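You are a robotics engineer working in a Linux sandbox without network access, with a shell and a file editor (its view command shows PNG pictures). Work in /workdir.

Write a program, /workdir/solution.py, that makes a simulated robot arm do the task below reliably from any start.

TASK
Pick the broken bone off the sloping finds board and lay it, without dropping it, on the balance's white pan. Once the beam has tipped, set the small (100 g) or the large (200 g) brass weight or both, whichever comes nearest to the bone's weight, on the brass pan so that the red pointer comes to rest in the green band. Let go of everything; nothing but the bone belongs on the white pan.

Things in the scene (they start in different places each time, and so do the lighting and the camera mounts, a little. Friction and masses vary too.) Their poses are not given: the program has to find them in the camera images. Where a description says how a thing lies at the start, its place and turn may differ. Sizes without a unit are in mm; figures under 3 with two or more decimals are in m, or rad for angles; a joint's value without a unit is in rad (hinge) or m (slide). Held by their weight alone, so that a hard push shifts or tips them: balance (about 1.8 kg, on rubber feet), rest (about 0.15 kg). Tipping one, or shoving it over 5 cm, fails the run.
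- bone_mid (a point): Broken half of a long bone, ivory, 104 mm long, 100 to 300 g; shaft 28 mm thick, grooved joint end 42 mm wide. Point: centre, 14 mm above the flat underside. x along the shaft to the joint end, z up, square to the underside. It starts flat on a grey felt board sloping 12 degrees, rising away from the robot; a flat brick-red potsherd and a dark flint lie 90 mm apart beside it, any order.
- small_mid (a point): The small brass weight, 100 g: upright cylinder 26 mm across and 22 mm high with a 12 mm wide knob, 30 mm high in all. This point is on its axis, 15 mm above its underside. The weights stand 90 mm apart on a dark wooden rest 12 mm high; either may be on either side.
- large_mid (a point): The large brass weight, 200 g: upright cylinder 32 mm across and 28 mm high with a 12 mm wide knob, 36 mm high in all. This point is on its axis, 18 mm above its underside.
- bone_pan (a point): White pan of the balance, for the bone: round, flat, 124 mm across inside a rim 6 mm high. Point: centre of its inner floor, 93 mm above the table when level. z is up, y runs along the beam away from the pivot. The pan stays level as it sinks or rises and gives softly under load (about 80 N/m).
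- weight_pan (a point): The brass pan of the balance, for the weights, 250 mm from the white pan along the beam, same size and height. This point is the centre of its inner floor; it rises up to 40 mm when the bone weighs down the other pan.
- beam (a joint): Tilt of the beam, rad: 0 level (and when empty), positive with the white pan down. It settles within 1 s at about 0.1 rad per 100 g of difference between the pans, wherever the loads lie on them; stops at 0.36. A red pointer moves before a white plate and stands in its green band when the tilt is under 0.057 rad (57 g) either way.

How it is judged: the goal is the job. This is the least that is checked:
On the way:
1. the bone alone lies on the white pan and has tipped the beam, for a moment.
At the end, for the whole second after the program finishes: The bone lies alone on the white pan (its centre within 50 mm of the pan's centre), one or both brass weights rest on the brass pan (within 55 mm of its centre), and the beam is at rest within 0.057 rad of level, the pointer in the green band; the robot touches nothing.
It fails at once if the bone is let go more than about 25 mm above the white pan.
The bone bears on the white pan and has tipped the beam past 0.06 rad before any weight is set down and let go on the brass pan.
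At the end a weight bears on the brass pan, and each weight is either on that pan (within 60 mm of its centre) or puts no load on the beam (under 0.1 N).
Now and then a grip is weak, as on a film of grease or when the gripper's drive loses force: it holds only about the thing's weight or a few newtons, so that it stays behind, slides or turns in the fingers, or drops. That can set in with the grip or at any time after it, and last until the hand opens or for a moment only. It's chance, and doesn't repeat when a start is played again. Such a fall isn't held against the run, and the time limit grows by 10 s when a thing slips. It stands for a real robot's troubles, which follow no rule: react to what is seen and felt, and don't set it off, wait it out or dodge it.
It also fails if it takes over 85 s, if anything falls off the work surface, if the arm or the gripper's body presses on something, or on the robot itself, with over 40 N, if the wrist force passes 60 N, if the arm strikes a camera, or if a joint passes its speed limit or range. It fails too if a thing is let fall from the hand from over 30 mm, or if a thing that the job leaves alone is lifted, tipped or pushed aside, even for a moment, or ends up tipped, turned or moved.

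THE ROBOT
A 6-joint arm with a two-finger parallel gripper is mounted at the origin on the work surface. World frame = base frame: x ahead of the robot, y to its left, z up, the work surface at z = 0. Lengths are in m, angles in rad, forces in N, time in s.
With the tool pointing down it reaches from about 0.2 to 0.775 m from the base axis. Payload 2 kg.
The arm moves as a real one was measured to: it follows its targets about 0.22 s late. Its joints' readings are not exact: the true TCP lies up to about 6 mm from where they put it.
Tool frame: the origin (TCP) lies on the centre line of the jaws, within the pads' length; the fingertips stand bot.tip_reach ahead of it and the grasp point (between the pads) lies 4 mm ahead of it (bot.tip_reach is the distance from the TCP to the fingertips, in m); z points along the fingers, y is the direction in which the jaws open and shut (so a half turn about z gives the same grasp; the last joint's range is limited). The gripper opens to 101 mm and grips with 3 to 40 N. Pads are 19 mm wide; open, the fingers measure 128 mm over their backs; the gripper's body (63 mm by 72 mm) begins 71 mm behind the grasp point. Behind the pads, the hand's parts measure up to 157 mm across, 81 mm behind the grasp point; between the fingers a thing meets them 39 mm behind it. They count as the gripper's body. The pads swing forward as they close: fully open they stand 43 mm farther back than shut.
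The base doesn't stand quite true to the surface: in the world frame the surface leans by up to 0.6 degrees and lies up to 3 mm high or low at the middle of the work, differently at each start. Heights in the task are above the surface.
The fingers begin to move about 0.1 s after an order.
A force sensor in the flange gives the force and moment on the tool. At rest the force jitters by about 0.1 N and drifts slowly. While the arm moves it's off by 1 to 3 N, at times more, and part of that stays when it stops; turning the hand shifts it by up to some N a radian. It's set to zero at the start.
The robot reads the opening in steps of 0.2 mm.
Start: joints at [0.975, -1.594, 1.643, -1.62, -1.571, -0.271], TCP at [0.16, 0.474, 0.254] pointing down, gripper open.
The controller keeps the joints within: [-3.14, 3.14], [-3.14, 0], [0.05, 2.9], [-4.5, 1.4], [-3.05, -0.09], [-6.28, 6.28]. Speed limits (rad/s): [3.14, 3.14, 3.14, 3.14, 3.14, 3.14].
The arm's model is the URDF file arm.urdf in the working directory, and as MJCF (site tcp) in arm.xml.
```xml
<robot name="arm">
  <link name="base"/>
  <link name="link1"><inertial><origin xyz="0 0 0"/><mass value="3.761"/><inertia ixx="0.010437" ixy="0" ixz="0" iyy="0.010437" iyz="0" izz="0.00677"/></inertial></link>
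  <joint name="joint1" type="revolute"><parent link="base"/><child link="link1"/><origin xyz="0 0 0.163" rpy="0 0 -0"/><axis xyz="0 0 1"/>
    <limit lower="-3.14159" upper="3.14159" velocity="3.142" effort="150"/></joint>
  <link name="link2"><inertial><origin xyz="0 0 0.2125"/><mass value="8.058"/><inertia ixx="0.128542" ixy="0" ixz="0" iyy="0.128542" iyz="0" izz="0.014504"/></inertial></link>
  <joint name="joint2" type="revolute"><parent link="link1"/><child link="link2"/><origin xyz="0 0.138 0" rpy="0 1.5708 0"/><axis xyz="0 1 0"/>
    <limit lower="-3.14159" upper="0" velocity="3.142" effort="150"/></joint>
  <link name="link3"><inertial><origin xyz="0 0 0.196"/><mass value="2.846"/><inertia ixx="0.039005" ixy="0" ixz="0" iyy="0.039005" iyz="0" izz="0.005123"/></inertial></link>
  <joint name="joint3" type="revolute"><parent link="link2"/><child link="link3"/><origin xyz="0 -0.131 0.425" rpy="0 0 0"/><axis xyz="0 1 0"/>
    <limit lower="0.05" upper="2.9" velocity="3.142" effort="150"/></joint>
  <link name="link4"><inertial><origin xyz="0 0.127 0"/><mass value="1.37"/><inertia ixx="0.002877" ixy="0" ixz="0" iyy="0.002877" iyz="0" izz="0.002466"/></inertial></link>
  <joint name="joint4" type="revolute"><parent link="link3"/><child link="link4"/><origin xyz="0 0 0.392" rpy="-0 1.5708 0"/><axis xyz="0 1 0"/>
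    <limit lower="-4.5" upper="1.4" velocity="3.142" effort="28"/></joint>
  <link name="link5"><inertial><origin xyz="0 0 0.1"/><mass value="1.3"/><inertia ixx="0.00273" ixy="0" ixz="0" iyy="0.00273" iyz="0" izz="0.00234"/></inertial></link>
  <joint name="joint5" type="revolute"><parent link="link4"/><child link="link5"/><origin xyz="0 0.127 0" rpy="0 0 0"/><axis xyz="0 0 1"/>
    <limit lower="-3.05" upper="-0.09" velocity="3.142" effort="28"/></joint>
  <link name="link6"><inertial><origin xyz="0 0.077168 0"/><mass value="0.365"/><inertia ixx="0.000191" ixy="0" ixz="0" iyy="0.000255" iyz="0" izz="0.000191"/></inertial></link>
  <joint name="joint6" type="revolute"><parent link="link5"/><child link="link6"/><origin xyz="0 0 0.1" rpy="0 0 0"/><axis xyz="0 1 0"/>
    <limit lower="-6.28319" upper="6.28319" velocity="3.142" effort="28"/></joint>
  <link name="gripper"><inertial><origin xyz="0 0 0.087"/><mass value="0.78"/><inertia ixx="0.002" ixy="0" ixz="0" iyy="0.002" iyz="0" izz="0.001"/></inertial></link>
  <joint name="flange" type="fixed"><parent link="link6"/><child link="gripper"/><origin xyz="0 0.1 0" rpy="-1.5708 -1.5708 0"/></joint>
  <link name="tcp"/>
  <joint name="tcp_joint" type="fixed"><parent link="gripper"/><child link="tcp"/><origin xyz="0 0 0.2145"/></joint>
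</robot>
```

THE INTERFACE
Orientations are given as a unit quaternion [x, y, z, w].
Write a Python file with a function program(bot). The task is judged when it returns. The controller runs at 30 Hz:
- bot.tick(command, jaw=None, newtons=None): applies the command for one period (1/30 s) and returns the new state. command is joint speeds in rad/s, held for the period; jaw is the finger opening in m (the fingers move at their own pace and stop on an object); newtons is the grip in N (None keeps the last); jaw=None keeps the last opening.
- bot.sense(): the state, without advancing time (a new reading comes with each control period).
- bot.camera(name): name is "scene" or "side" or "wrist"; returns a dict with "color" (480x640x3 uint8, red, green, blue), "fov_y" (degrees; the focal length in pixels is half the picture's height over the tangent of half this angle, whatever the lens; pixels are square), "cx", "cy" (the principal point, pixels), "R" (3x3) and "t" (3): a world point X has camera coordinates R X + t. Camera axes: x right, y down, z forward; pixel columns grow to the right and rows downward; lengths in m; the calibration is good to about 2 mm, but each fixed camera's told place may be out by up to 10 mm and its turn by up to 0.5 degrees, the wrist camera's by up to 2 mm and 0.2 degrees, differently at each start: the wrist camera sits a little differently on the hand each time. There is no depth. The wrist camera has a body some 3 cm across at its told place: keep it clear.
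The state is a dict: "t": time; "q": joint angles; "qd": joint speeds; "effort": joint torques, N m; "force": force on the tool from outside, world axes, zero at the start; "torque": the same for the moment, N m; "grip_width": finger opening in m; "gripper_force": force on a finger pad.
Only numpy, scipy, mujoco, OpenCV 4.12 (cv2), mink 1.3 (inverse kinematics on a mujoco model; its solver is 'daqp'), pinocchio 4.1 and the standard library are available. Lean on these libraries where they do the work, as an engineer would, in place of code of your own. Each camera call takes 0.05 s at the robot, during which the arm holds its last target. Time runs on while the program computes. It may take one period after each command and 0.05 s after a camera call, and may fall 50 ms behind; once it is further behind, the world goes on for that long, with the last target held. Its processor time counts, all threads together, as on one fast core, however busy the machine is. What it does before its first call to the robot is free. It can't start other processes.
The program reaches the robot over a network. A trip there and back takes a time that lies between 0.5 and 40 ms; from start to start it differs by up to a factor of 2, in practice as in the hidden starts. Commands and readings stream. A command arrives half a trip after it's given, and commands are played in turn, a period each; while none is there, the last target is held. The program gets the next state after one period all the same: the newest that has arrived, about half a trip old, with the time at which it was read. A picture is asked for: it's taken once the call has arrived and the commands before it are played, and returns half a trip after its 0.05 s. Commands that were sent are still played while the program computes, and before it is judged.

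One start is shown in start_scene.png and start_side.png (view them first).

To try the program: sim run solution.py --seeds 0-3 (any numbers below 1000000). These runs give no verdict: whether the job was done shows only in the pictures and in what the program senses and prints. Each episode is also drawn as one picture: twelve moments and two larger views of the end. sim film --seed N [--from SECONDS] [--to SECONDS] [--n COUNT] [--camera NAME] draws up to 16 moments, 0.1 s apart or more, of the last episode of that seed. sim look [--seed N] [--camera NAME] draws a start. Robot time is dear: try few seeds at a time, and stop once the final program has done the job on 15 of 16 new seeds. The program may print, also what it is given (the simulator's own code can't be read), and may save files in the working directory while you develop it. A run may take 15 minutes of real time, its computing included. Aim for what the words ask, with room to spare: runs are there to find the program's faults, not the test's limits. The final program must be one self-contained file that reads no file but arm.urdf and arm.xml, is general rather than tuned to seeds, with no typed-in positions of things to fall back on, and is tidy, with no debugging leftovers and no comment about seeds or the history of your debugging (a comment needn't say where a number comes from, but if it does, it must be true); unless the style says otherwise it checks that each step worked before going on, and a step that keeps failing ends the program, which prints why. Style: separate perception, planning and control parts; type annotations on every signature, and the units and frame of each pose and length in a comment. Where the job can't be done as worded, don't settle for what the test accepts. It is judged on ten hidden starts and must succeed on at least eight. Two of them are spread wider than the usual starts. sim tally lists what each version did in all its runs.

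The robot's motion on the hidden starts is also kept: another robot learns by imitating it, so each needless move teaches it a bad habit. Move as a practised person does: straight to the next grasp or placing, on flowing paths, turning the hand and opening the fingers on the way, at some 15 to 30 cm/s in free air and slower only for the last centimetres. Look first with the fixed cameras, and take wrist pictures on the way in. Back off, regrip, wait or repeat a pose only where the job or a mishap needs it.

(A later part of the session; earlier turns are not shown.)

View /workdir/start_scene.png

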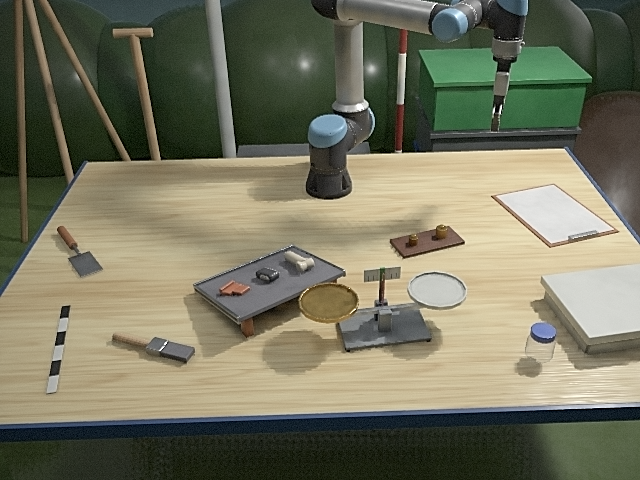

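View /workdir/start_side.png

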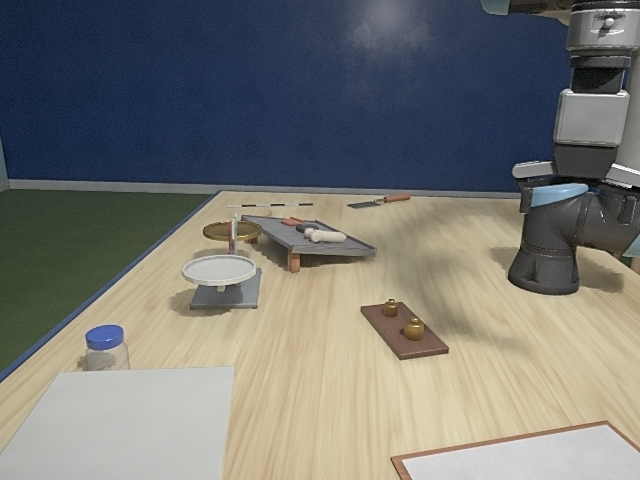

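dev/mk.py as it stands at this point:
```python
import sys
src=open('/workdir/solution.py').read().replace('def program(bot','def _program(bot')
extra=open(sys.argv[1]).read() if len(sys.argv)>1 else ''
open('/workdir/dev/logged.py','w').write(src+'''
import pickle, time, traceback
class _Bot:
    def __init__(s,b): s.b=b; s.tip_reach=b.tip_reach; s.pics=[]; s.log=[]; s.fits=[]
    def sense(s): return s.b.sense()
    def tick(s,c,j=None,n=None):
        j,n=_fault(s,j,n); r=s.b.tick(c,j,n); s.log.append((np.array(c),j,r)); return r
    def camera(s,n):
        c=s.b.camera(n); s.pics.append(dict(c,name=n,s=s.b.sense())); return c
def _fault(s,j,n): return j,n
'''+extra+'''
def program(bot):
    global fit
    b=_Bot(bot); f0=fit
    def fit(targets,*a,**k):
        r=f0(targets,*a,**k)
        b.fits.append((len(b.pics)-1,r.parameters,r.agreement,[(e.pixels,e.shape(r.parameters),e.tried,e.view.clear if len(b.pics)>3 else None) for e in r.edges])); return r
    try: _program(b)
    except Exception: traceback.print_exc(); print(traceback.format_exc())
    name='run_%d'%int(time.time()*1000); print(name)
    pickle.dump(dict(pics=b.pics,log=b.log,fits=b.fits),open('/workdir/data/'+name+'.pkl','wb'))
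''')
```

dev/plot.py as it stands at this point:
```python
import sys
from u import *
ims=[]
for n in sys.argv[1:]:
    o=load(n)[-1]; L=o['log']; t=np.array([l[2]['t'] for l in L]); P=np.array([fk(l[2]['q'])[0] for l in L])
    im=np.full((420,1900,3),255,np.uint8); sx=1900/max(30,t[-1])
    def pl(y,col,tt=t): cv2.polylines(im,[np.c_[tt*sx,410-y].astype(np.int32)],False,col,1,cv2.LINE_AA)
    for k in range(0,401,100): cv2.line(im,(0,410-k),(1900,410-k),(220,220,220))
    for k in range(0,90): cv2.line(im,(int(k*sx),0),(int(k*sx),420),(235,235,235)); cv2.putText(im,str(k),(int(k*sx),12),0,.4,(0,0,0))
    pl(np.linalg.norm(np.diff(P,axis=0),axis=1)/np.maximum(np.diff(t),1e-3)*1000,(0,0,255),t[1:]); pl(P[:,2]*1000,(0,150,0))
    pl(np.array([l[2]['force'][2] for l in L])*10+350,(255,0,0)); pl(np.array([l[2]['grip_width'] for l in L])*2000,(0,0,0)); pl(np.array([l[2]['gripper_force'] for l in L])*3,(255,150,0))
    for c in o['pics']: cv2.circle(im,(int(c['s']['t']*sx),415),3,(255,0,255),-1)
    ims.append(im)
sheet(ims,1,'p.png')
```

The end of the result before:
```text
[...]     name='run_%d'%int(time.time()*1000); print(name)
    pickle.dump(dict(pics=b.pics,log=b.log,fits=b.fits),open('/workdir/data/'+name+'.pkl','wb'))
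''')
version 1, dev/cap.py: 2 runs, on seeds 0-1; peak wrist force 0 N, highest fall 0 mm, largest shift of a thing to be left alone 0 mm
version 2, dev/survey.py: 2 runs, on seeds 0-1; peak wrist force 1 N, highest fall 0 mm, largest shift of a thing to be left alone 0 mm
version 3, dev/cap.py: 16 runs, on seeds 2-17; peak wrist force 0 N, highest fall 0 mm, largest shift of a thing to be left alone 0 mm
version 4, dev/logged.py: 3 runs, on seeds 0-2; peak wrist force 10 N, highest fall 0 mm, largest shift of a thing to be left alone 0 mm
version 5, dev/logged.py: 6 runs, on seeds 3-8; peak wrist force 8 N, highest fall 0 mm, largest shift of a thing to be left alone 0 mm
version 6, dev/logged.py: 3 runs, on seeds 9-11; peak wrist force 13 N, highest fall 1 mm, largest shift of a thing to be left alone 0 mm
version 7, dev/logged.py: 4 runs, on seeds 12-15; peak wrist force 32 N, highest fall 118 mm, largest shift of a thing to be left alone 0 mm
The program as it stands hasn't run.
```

```bash
cd /workdir && python dev/mk.py dev/fault.py && sim run dev/logged.py --seeds 14-15
```

```text
seed 14: ran (34.2 s, 1.24 s of it while the program computed)
  peaks (forces smoothed over 0.04 s; joint_speed as a share of its limit): {'wrist_N': 6.27, 'joint_speed': 0.34}
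  printed:
    plan [[1, 1.0], [3, 0.9]]
     refine bone True [ 4.4 -8.7  0.2 -2.6] [ 0.5307 -0.2364  0.0648]
     refine bone True [-0.8  1.6  2.1  4.4] [ 0.53   -0.2348  0.0669]
    DROP 5.85
    6.2 s: the bone slipped
     refine bone False [0. 0. 0. 0.] [ 0.53   -0.2348  0.0669]
     beam scene -0.001 expected 0.0
     fallen bone wrist True [ 0.476 -0.026  0.019  0.134  0.     0.   ] 0 1
     refine bone True [ 1.3 -0.6 -0.1 -3.3] [ 0.4776 -0.027   0.0193]
     pan True [-1.9 -0.4  3.2]
     beam scene 0.283 expected 0.2643
     refine large weight True [0.6 0.3 0.  0. ] [0.4471 0.1807 0.0332]
    DROP 17.52
    17.9 s: the large weight slipped
     refine large weight False [0. 0. 0. 0.] [0.4471 0.1807 0.0332]
     beam scene 0.284 expected 0.283
     fallen large weight wrist True [0.546 0.019 0.019 2.119 0.    0.   ] 0 1
     refine large weight True [0.1 0.  0.  3.6] [0.5457 0.0191 0.0192]
     refine large weight True [-0.6 -0.2  0.  -6.9] [0.545  0.0189 0.0192]
     beam scene 0.094 expected 0.0925
     refine small weight True [ 1.5 -2.1  0.   0. ] [0.4562 0.2697 0.0302]
     refine small weight True [-0.3  0.4  0.   0. ] [0.4559 0.2701 0.0302]
     beam scene -0.004 expected -0.0047
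    Done: the bone weighs about 296 g; with the large weight and the small weight the tilt is -0.004 rad
    run_1799216634212
seed 15: ran (28.91 s, 1.38 s of it while the program computed)
  peaks (forces smoothed over 0.04 s; joint_speed as a share of its limit): {'wrist_N': 8.17, 'joint_speed': 0.27}
  printed:
    plan [[1, 1.0], [3, 0.9]]
     refine bone True [ -9.5 -10.5   2.5 -45.4] [ 0.4995 -0.3458  0.067 ]
     refine bone True [-0.  -1.7 -2.5  6.7] [ 0.4995 -0.3475  0.0645]
    DROP 6.17
    6.5 s: the bone slipped
     refine bone False [0. 0. 0. 0.] [ 0.4995 -0.3475  0.0645]
     beam scene 0.0 expected 0.0
     fallen bone wrist True [ 0.492 -0.099  0.017  0.096  0.     0.   ] 0 1
     refine bone True [ 0.3  0.  -0.1 -0.8] [ 0.4926 -0.0993  0.0169]
     refine bone True [ 0.1  0.  -0.2 -3.4] [ 0.4927 -0.0993  0.0167]
     pan True [ 3.7 -4.8  1.2]
     beam scene 0.148 expected 0.2098
     beam side 0.149 expected 0.2098
     refine large weight True [-2.6  4.7  0.   0. ] [0.3789 0.3425 0.0312]
    DROP 17.82
    18.2 s: the large weight slipped
     refine large weight False [0. 0. 0. 0.] [0.3789 0.3425 0.0312]
     beam scene 0.148 expected 0.1485
     beam side 0.149 expected 0.1485
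     fallen large weight wrist True [ 0.49   0.31   0.017 -3.079  0.     0.   ] 0 1
     refine large weight True [ 1.   0.7  0.  -4.4] [0.4908 0.3106 0.0172]
     refine large weight True [-0.4 -0.2  0.  -4.3] [0.4904 0.3104 0.0172]
     beam scene -0.052 expected -0.0484
     beam side -0.049 expected -0.0484
    Done: the bone weighs about 149 g; with the large weight the tilt is -0.050 rad
    run_1799216633438
seed 14 drawn, picture: /workdir/pics/film_38_14.png
seed 15 drawn, picture: /workdir/pics/film_38_15.png
2 run
```

View /workdir/pics/film_38_14.png

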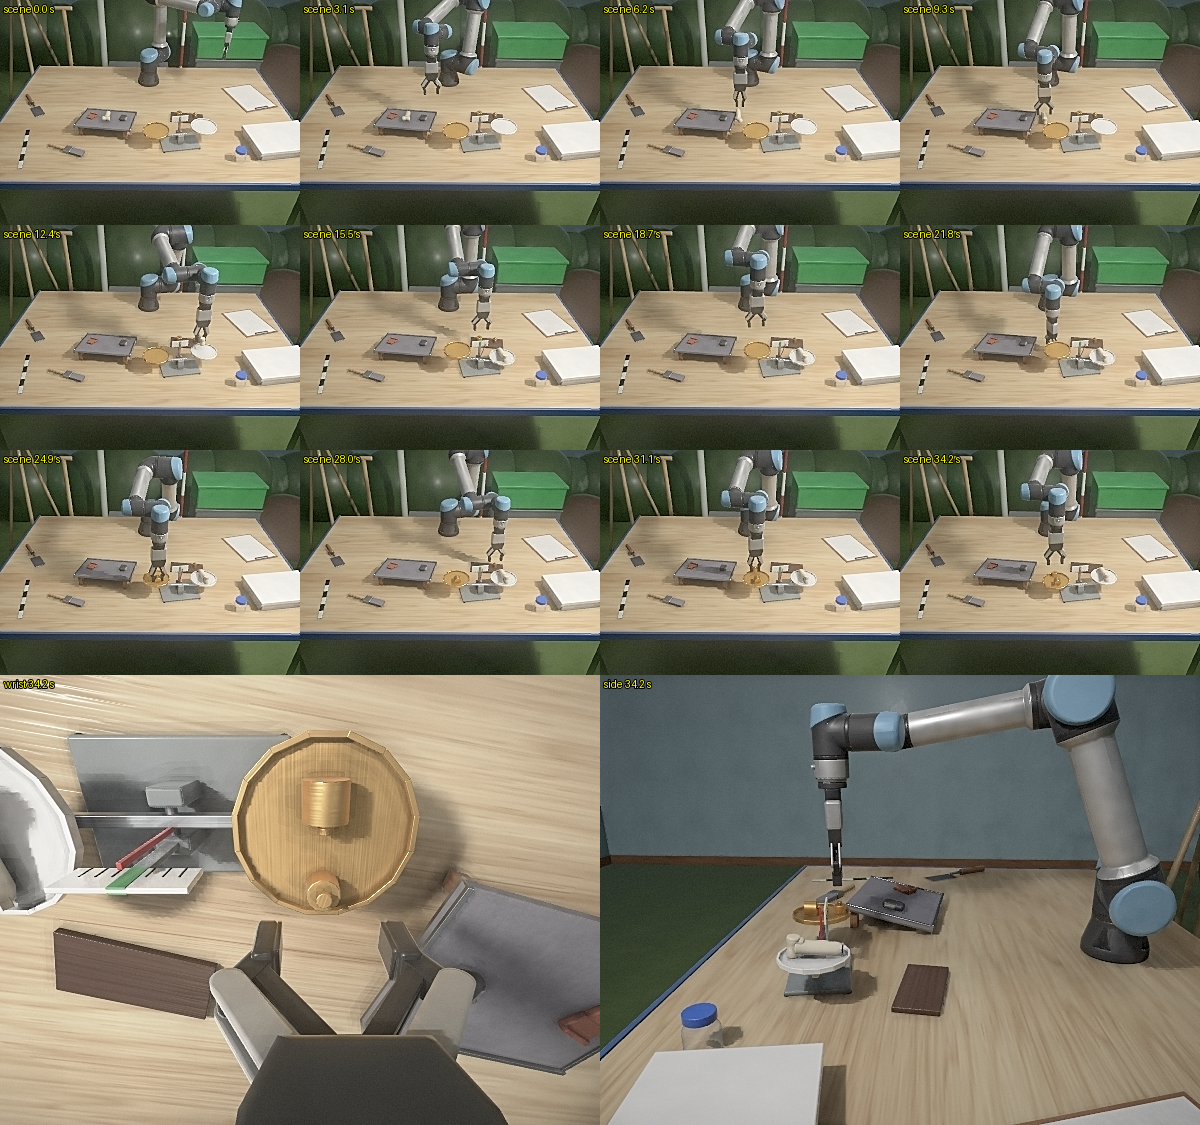

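```bash
cd /workdir && cat dev/trace.py > dev/late.py && cat >> dev/late.py <<'E'
import json
_st={}
_land=Arm.land
def land(self,holding,slack):
    _st['arm']=self; _st['h']=holding
    try: return _land(self,holding,slack)
    finally: _st['h']=None
Arm.land=land
def _fault(s,j,n):
    if not s.log:
        plan=json.load(open('/workdir/dev/plan2.json')); s.plan=plan[int(abs(s.pics[0]['t'][0])*1e6)%len(plan)]; s.open=None; print('plan',s.plan); return j,n
    st=s.log[-1][2]; h=_st.get('h')
    if h is not None:
        key='bone' if h.name=='bone' else 'weight'
        if key in s.plan and _st['arm'].remaining()<s.plan[key]:
            del s.plan[key]; s.open=(st['t']+.15,st['grip_width']+.004); print('DROP',round(st['t'],2))
    if s.open and st['t']<s.open[0]: return s.open[1],n
    return j,n
E
echo '[{"bone":0.075,"weight":0.075},{"bone":0.10,"weight":0.06},{"bone":0.05,"weight":0.10}]' > dev/plan2.json
python dev/mk.py dev/late.py && sim run dev/logged.py --seeds 16-18
```

```text
seed 16: ran (17.53 s, 0.88 s of it while the program computed)
  peaks (forces smoothed over 0.04 s; joint_speed as a share of its limit): {'wrist_N': 5.7, 'joint_speed': 0.26}
  printed:
    plan {'bone': 0.075, 'weight': 0.075}
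     refine bone True [ -5.3 -16.9  -0.2  31.5] [ 0.5439 -0.1704  0.0643]
     refine bone True [-1.9  4.2  5.8  5.6] [ 0.542  -0.1661  0.0701]
     pan True [ -6.4   3.5   5.4 -11.7]
    DROP 7.57
    7.9 s: the bone slipped
     refine bone False [0. 0. 0. 0.] [ 0.542  -0.1661  0.0701]
     beam scene 0.228 expected 0.0
     fallen bone wrist True [0.506 0.318 0.084 0.194 0.    0.   ] 1 0
     refine large weight True [-2.  1.  0.  0.] [0.358  0.4203 0.0354]
    DROP 14.66
    15.1 s: the large weight slipped
     refine large weight False [0. 0. 0. 0.] [0.358  0.4203 0.0354]
     beam scene 0.031 expected 0.228
    Done: the bone weighs about 234 g; with the large weight the tilt is +0.031 rad
    run_1799216680654
seed 17: ran (18.85 s, 0.95 s of it while the program computed)
  peaks (forces smoothed over 0.04 s; joint_speed as a share of its limit): {'wrist_N': 6.42, 'joint_speed': 0.35}
  printed:
    plan {'bone': 0.075, 'weight': 0.075}
     refine bone True [ -2.9  -4.9  -1.  -25.6] [ 0.4141 -0.4343  0.0618]
     refine bone True [-0.4  2.8  3.4  3.6] [ 0.4137 -0.4315  0.0653]
     pan True [  0.9  11.4   7.2 -36.3]
    DROP 8.82
    9.2 s: the bone slipped
     refine bone False [0. 0. 0. 0.] [ 0.4137 -0.4315  0.0653]
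     beam scene 0.21 expected 0.0
     fallen bone wrist True [ 0.573  0.237  0.088 -0.06   0.     0.   ] 1 0
     refine large weight True [-1.1  4.5  0.   0. ] [0.3728 0.3397 0.0372]
    DROP 15.98
    16.4 s: the large weight slipped
     refine large weight False [0. 0. 0. 0.] [0.3728 0.3397 0.0372]
     beam scene 0.014 expected 0.21
    Done: the bone weighs about 215 g; with the large weight the tilt is +0.014 rad
    run_1799216681916
seed 18: ran (19.58 s, 0.22 s of it while the program computed)
  peaks (forces smoothed over 0.04 s; joint_speed as a share of its limit): {'wrist_N': 5.96, 'joint_speed': 0.26}
  printed:
    plan {'bone': 0.05, 'weight': 0.1}
     refine bone True [ -6.8 -19.1   4.2  -9.7] [ 0.5359 -0.288   0.0671]
     refine bone True [-0.8  3.1  4.1  5.6] [ 0.535  -0.2849  0.0711]
     pan True [ -0.1  -6.5   6.3 -13.3]
    DROP 8.6
     beam scene 0.177 expected 0.1967
     refine large weight True [ 0.4 -3.4  0.   0. ] [0.4263 0.3048 0.0363]
    12.8 s: the large weight slipped
     refine large weight True [-0.6 -4.4  0.   0. ] [0.4258 0.3004 0.0363]
     refine large weight True [-0. -0.  0.  0.] [0.4258 0.3004 0.0363]
    DROP 16.71
    17.1 s: the large weight slipped
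     refine large weight False [0. 0. 0. 0.] [0.4258 0.3004 0.0363]
     beam scene -0.02 expected 0.177
    Done: the bone weighs about 181 g; with the large weight the tilt is -0.020 rad
    run_1799216689424
seed 16 drawn, picture: /workdir/pics/film_41_16.png
seed 17 drawn, picture: /workdir/pics/film_41_17.png
seed 18 drawn, picture: /workdir/pics/film_41_18.png
3 run
```

View /workdir/pics/film_41_18.png

View /workdir/pics/film_41_16.png

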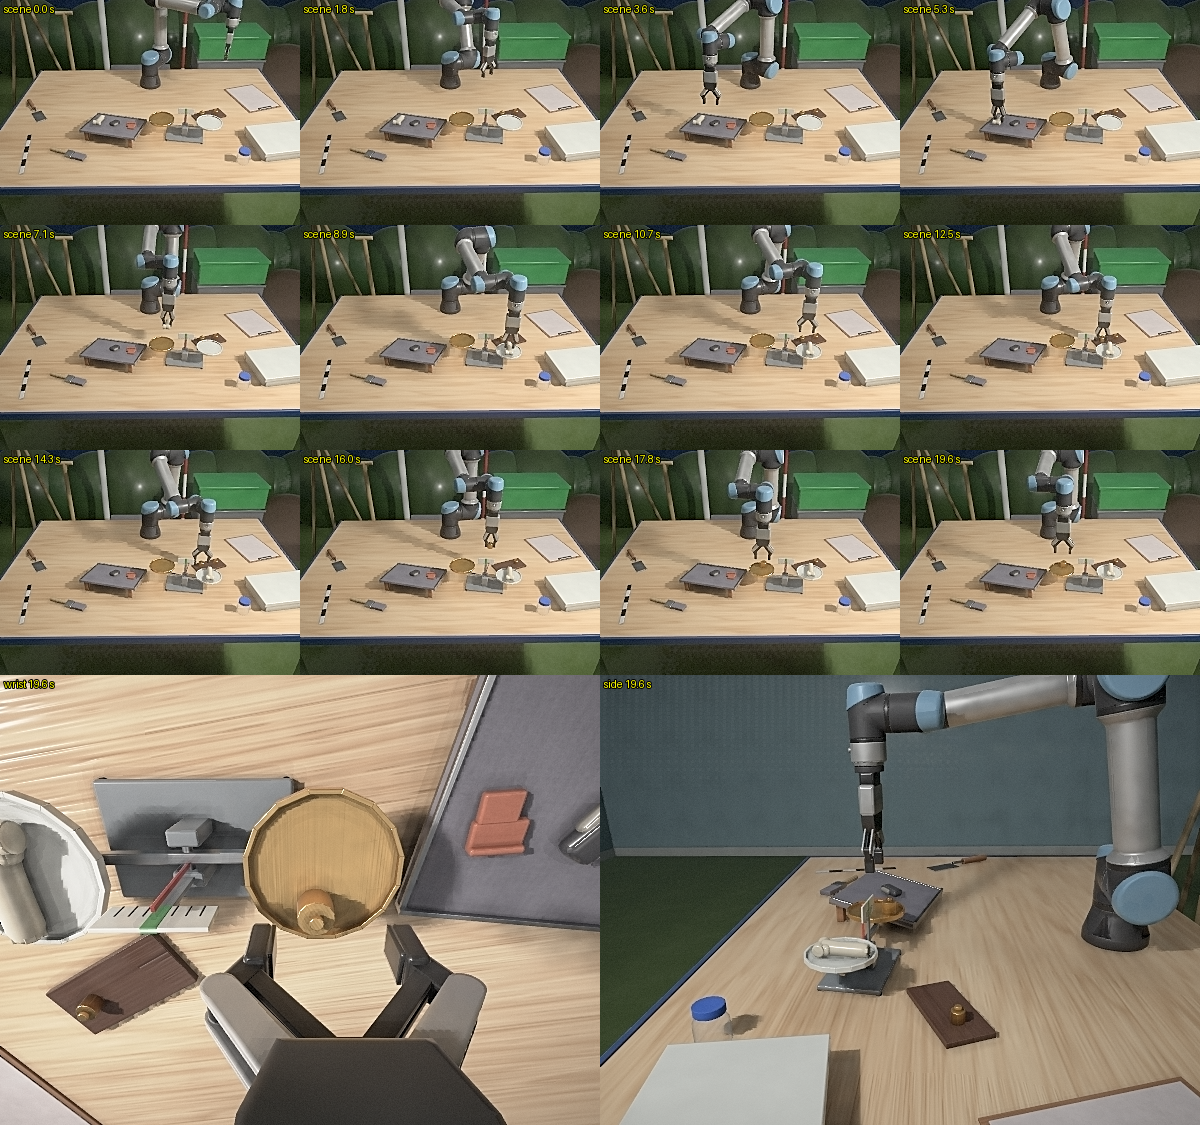

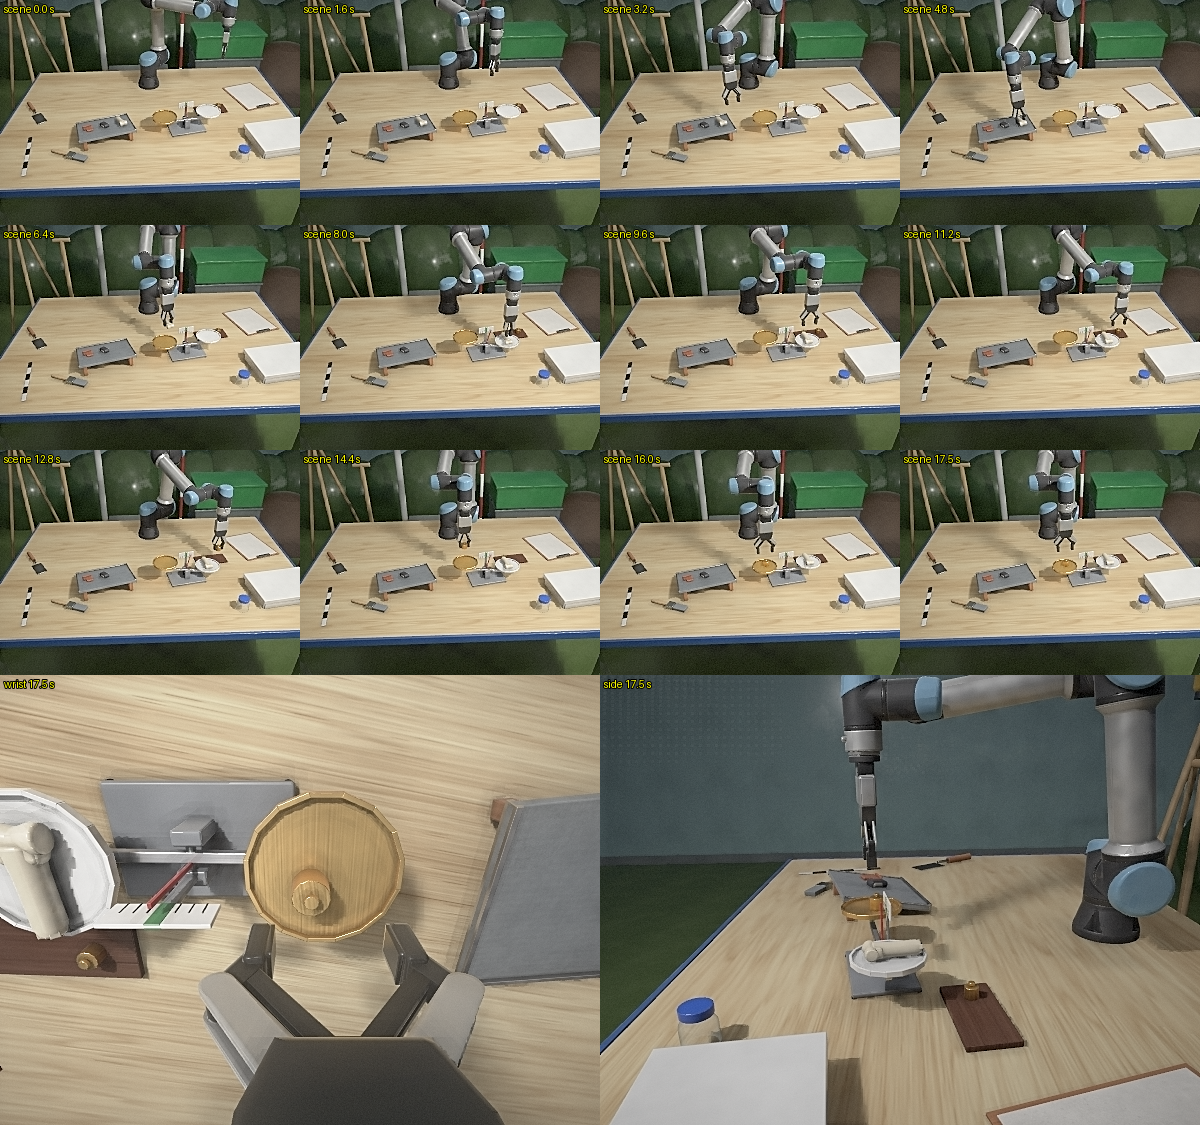

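```bash
cd /workdir && cat dev/trace.py > dev/brief.py && cat >> dev/brief.py <<'E'
import json
_fih=find_in_hand
def find_in_hand(view,hand,thing,grip):
    r=_fih(view,hand,thing,grip); print(' in hand',np.round(pose_of(np.linalg.inv(grip)@r),3)); return r
def _fault(s,j,n):
    if not s.log: 
        plan=json.load(open('/workdir/dev/plan3.json')); s.plan=plan[int(abs(s.pics[0]['t'][0])*1e6)%len(plan)]; s.n=0; s.was=False; s.t0=None; s.open=0; s.w=0; s.watch=0; print('plan',s.plan); return j,n
    st=s.log[-1][2]; held=st['gripper_force']>5 and st['grip_width']>.01
    if held and not s.was and (s.t0 is None or st['t']-s.t0>3): s.t0=st['t']
    s.was=held
    key=_st['k']
    if held and key in s.plan and st['t']>s.t0+s.plan[key][0]:
        s.open=s.plan.pop(key)[1]; s.w=st['grip_width']+.003; s.watch=16; s.tr=[]; print('WEAK',key,round(st['t'],2))
    if s.watch:
        s.watch-=1; s.tr.append((round(st['grip_width']*1000,1),round(st['gripper_force'])))
        if not s.watch: print(s.tr)
    if s.open: s.open-=1; return s.w,n
    return j,n
_st={'k':None}
_pick=Job.pick
def pick(self,t):
    _st['k']='bone' if t.name=='bone' else 'weight'; _pick(self,t)
Job.pick=pick
E
echo '[{"bone":[0.9,1],"weight":[0.9,2]},{"bone":[0.9,2],"weight":[1.0,1]},{"bone":[0.8,1],"weight":[1.0,3]}]' > dev/plan3.json
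python dev/mk.py dev/brief.py && sim run dev/logged.py --seeds 19-21
```

```text
seed 19: ran (22.22 s, 0.57 s of it while the program computed)
  peaks (forces smoothed over 0.04 s; joint_speed as a share of its limit): {'wrist_N': 8.29, 'joint_speed': 0.5}
  printed:
    plan {'bone': [0.8, 1], 'weight': [1.0, 3]}
     refine bone True [ 20.4  -2.    3.2 -39.1] [ 0.5259 -0.1868  0.066 ]
     refine bone True [-0.6  1.9  2.4 13.1] [ 0.5253 -0.185   0.0685]
    WEAK bone 5.48
    [(25.3, 22), (25.3, 22), (25.3, 22), (25.3, 22), (27.7, 0), (25.3, 10), (24.6, 24), (24.6, 24), (24.6, 24), (24.6, 24), (24.6, 24), (24.6, 24), (24.6, 24), (24.6, 24), (24.6, 24), (24.6, 24)]
     in hand [-0.004 -0.     0.001  0.     0.    -0.581]
     pan True [ -2.    4.9   6.6 -16.4]
     beam scene 0.134 expected 0.1557
     refine small weight True [-4.7 -2.2  0.   0. ] [0.3181 0.287  0.0336]
    WEAK weight 12.91
    13.2 s: the small weight slipped
    [(24.5, 22), (24.5, 22), (24.5, 22), (24.5, 22), (27.0, 0), (27.4, 0), (27.4, 0), (24.5, 0), (20.3, 0), (16.2, 0), (11.9, 0), (7.7, 0), (3.4, 0), (0.5, 0), (0.0, 0), (0.0, 0)]
     refine small weight False [0. 0. 0. 0.] [0.3181 0.287  0.0336]
     beam scene 0.133 expected 0.134
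     fallen small weight wrist True [0.381 0.156 0.022 0.    0.    0.   ] 0 0
     refine small weight True [0.4 0.1 0.  0. ] [0.3818 0.1563 0.0216]
     beam scene 0.037 expected 0.0358
    Done: the bone weighs about 137 g; with the small weight the tilt is +0.037 rad
    run_1799216761050
seed 20: ran (29.46 s, 0.57 s of it while the program computed)
  peaks (forces smoothed over 0.04 s; joint_speed as a share of its limit): {'wrist_N': 5.47, 'joint_speed': 0.35}
  printed:
    plan {'bone': [0.8, 1], 'weight': [1.0, 3]}
     refine bone True [ 14.4  -2.1   2.5 -14. ] [ 0.5684 -0.228   0.0654]
     refine bone True [-1.2  2.7  3.6  4.3] [ 0.5672 -0.2253  0.0689]
    WEAK bone 5.67
    [(25.4, 22), (25.4, 22), (25.4, 22), (25.4, 22), (27.9, 0), (25.6, 9), (24.9, 24), (24.9, 24), (24.9, 24), (24.9, 24), (24.9, 24), (24.9, 24), (24.9, 24), (24.9, 24), (24.9, 24), (24.9, 24)]
     in hand [ 0.  0.  0.  0. -0.  0.]
     pan True [ -5.7   4.6   4.  -26.9]
     beam scene 0.151 expected 0.1327
     beam side 0.151 expected 0.1327
     refine large weight True [-1.3 -2.2  0.   0. ] [0.5085 0.3939 0.034 ]
     refine large weight True [-0.1  0.6  0.   0. ] [0.5083 0.3945 0.034 ]
    WEAK weight 12.87
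    13.2 s: the large weight slipped
    [(30.8, 23), (30.8, 23), (30.8, 23), (30.8, 23), (33.3, 0), (33.7, 0), (33.7, 0), (30.8, 0), (26.6, 0), (22.5, 0), (18.2, 0), (14.0, 0), (9.7, 0), (5.5, 0), (1.2, 0), (0.2, 0)]
     refine large weight False [0. 0. 0. 0.] [0.5083 0.3945 0.034 ]
     beam scene 0.15 expected 0.151
     beam side 0.151 expected 0.151
     fallen large weight wrist True [0.511 0.212 0.022 0.    0.    0.   ] 0 0
     refine large weight True [ 0.2 -0.5  0.   0. ] [0.5111 0.2112 0.022 ]
     refine large weight True [ 0.7 -2.1  0.   0. ] [0.5118 0.2091 0.022 ]
     refine large weight True [-2.3  2.1  0.   0. ] [0.5095 0.2112 0.022 ]
    20.0 s: the large weight is not where it was
     refine large weight True [ 2.4 -2.8  0.   0. ] [0.5119 0.2083 0.022 ]
     refine large weight True [0.1 0.2 0.  0. ] [0.512  0.2085 0.022 ]
     refine large weight True [-0.1  0.2  0.   0. ] [0.5119 0.2087 0.022 ]
     beam scene -0.047 expected -0.0458
     beam side -0.049 expected -0.0458
    Done: the bone weighs about 151 g; with the large weight the tilt is -0.048 rad
    run_1799216762556
seed 21: ran (24.6 s, 0.92 s of it while the program computed)
  peaks (forces smoothed over 0.04 s; joint_speed as a share of its limit): {'wrist_N': 34.49, 'joint_speed': 0.33}
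  printed:
    plan {'bone': [0.9, 2], 'weight': [1.0, 1]}
     refine bone True [15.  -1.8  2.5 18.2] [ 0.4943 -0.4396  0.0654]
     refine bone True [-0.1  2.1  3.4  1.4] [ 0.4942 -0.4375  0.0687]
    WEAK bone 6.35
    6.6 s: the bone slipped
    [(25.1, 27), (25.1, 27), (25.1, 27), (25.1, 27), (27.6, 0), (28.0, 0), (25.1, 0), (20.9, 0), (16.8, 0), (12.5, 0), (8.3, 0), (4.0, 0), (0.6, 0), (0.0, 0), (0.0, 0), (3.1, 0)]
     refine bone False [0. 0. 0. 0.] [ 0.4942 -0.4375  0.0687]
     beam scene 0.0 expected 0.0
     fallen bone wrist True [ 0.507 -0.284  0.056 -0.029 -0.097 -0.186] 0 0
     refine bone True [-0.1  0.  -0.   0.8] [ 0.5067 -0.2843  0.0562]
     refine bone True [ 0.  -0.1 -0.1  1.8] [ 0.5067 -0.2844  0.0561]
     in hand [ 0. -0.  0.  0.  0.  0.]
     pan True [ 10.4  -2.4   3.1 -32.3]
     beam scene 0.239 expected 0.2887
     beam side 0.239 expected 0.2887
     refine large weight True [-1.7  6.1  0.   0. ] [0.4329 0.2995 0.0331]
    WEAK weight 19.33
    [(31.0, 23), (31.0, 23), (31.0, 23), (31.0, 23), (33.4, 0), (31.1, 12), (30.5, 25), (30.5, 25), (30.5, 25), (30.5, 25), (30.5, 25), (30.5, 25), (30.5, 25), (30.5, 25), (30.5, 25), (30.5, 25)]
     beam scene 0.044 expected 0.0456
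     beam side 0.045 expected 0.0456
    Done: the bone weighs about 245 g; with the large weight the tilt is +0.044 rad
    run_1799216764869
seed 19 drawn, picture: /workdir/pics/film_44_19.png
seed 20 drawn, picture: /workdir/pics/film_44_20.png
seed 21 drawn, picture: /workdir/pics/film_44_21.png
3 run
```

```bash
cd /workdir && python dev/plot.py run_1799216764869 run_1799216762556 run_1799216761050
```

View /workdir/pics/p.png

View /workdir/pics/film_44_21.png

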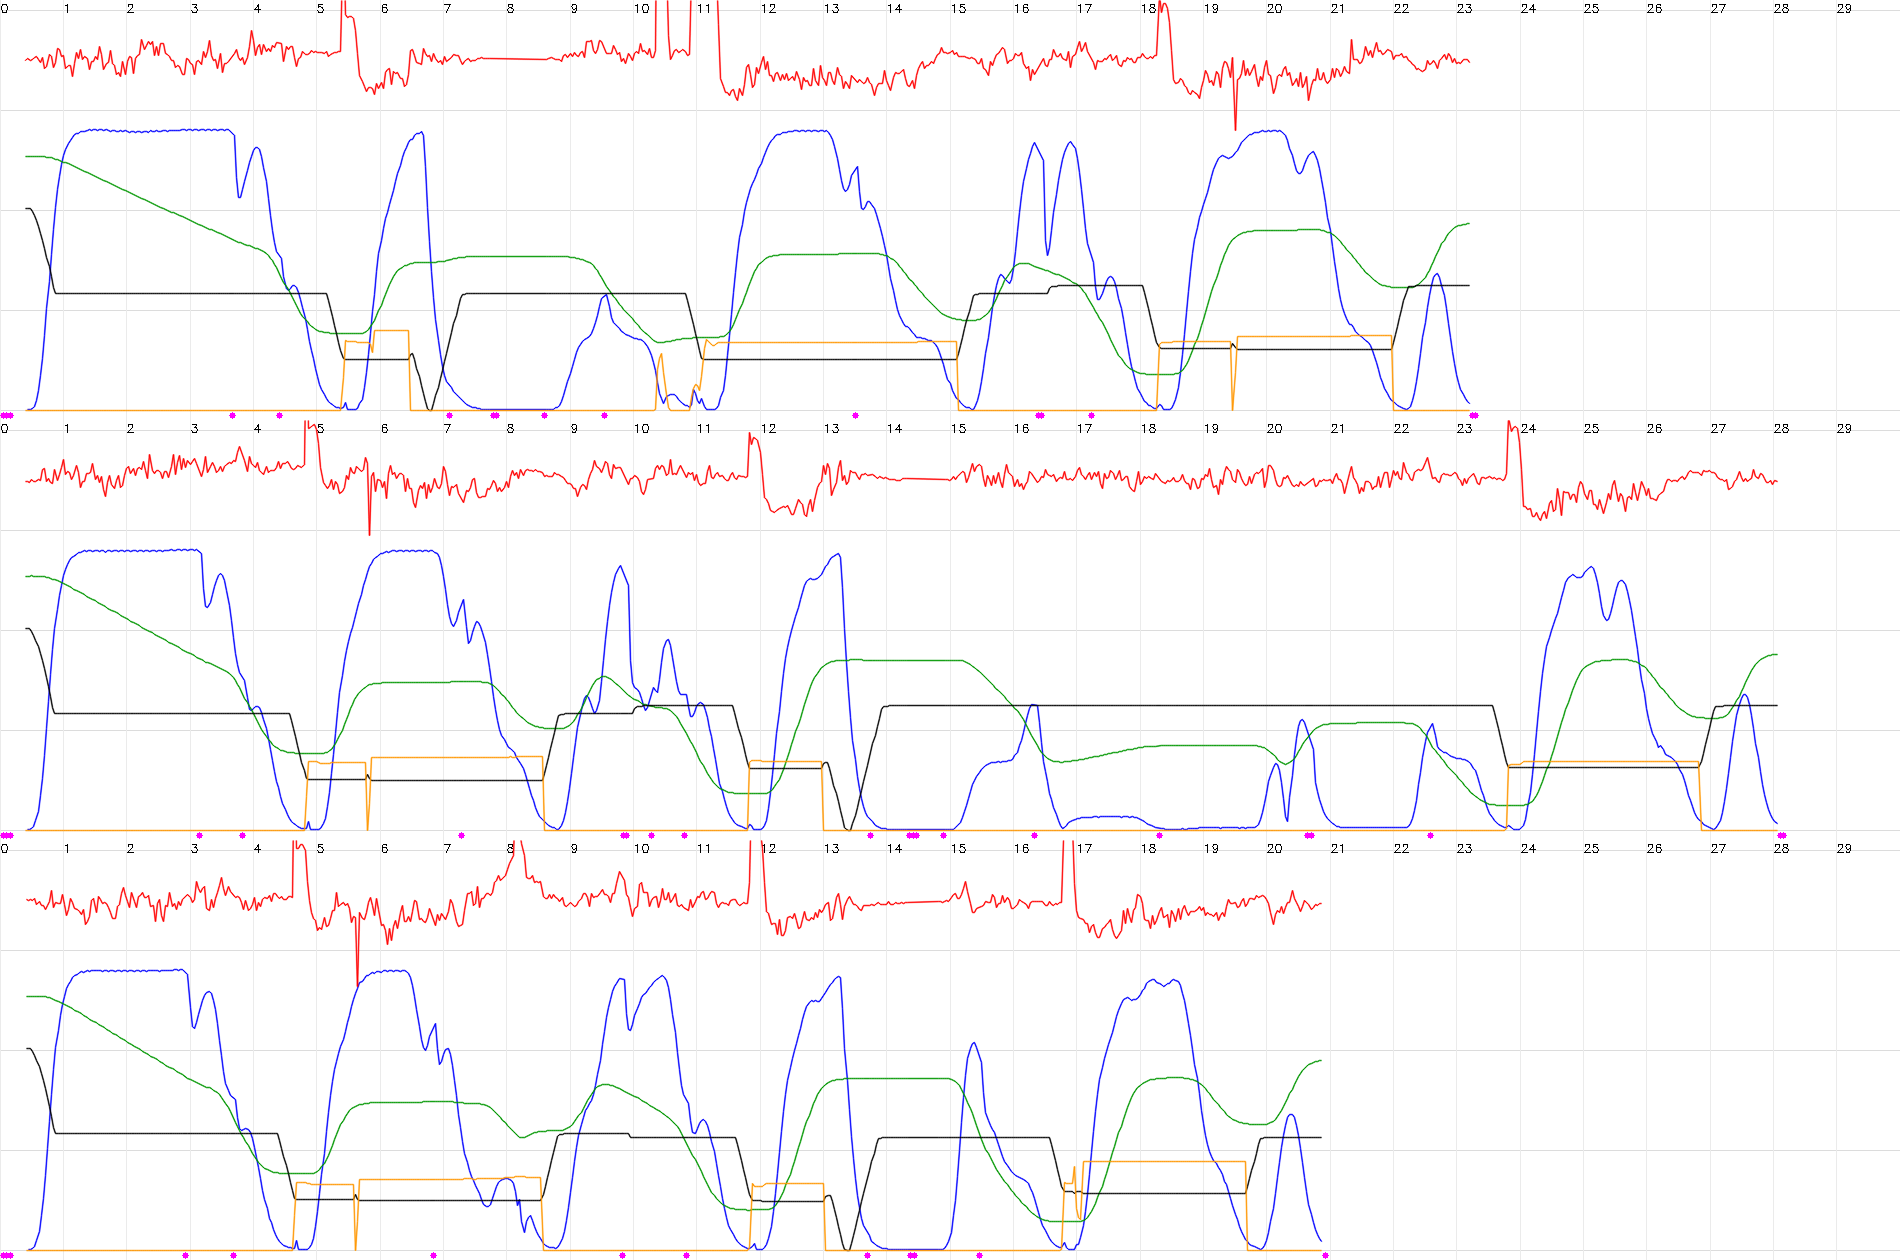

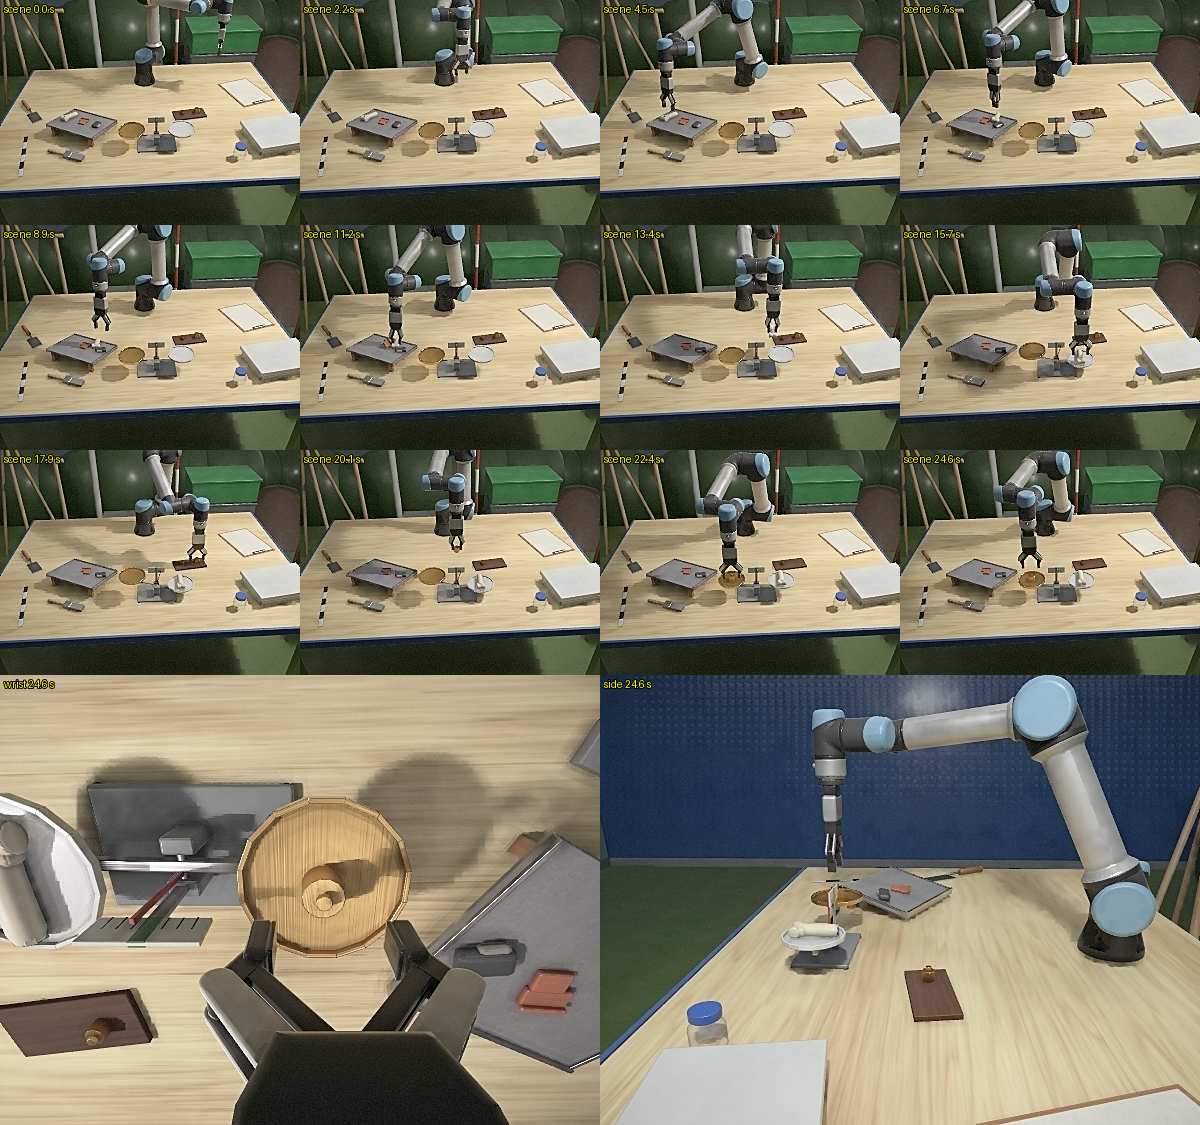

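```bash
cd /workdir && python - <<'E'
import pickle,cv2,numpy as np
ims=[]
for r,k in (('run_1799216764869',[0,1,2,3,4]),('run_1799216761050',[2]),('run_1799216762556',[2,7,8])):
    d=pickle.load(open(f'data/{r}.pkl','rb'))
    w=[p for p in d['pics'][3:] if p['name']=='wrist']
    for i in k:
        im=w[i]['color'][...,::-1].copy(); cv2.putText(im,'%s %.1f'%(r[-4:],w[i]['s']['t']),(5,20),0,.7,(0,0,255),2); ims.append(im)
cv2.imwrite('pics/z.png',np.vstack([np.hstack(ims[i:i+3]) for i in (0,3,6)]))
E
sim tally | tail -4
```

View /workdir/pics/z.png

```text
version 8, dev/logged.py: 2 runs, on seeds 14-15; peak wrist force 8 N, highest fall 96 mm, largest shift of a thing to be left alone 0 mm
version 9, dev/logged.py: 3 runs, on seeds 16-18; peak wrist force 6 N, highest fall 22 mm, largest shift of a thing to be left alone 0 mm
version 10, dev/logged.py: 3 runs, on seeds 19-21; peak wrist force 34 N, highest fall 116 mm, largest shift of a thing to be left alone 22 mm
The program as it stands hasn't run.
```

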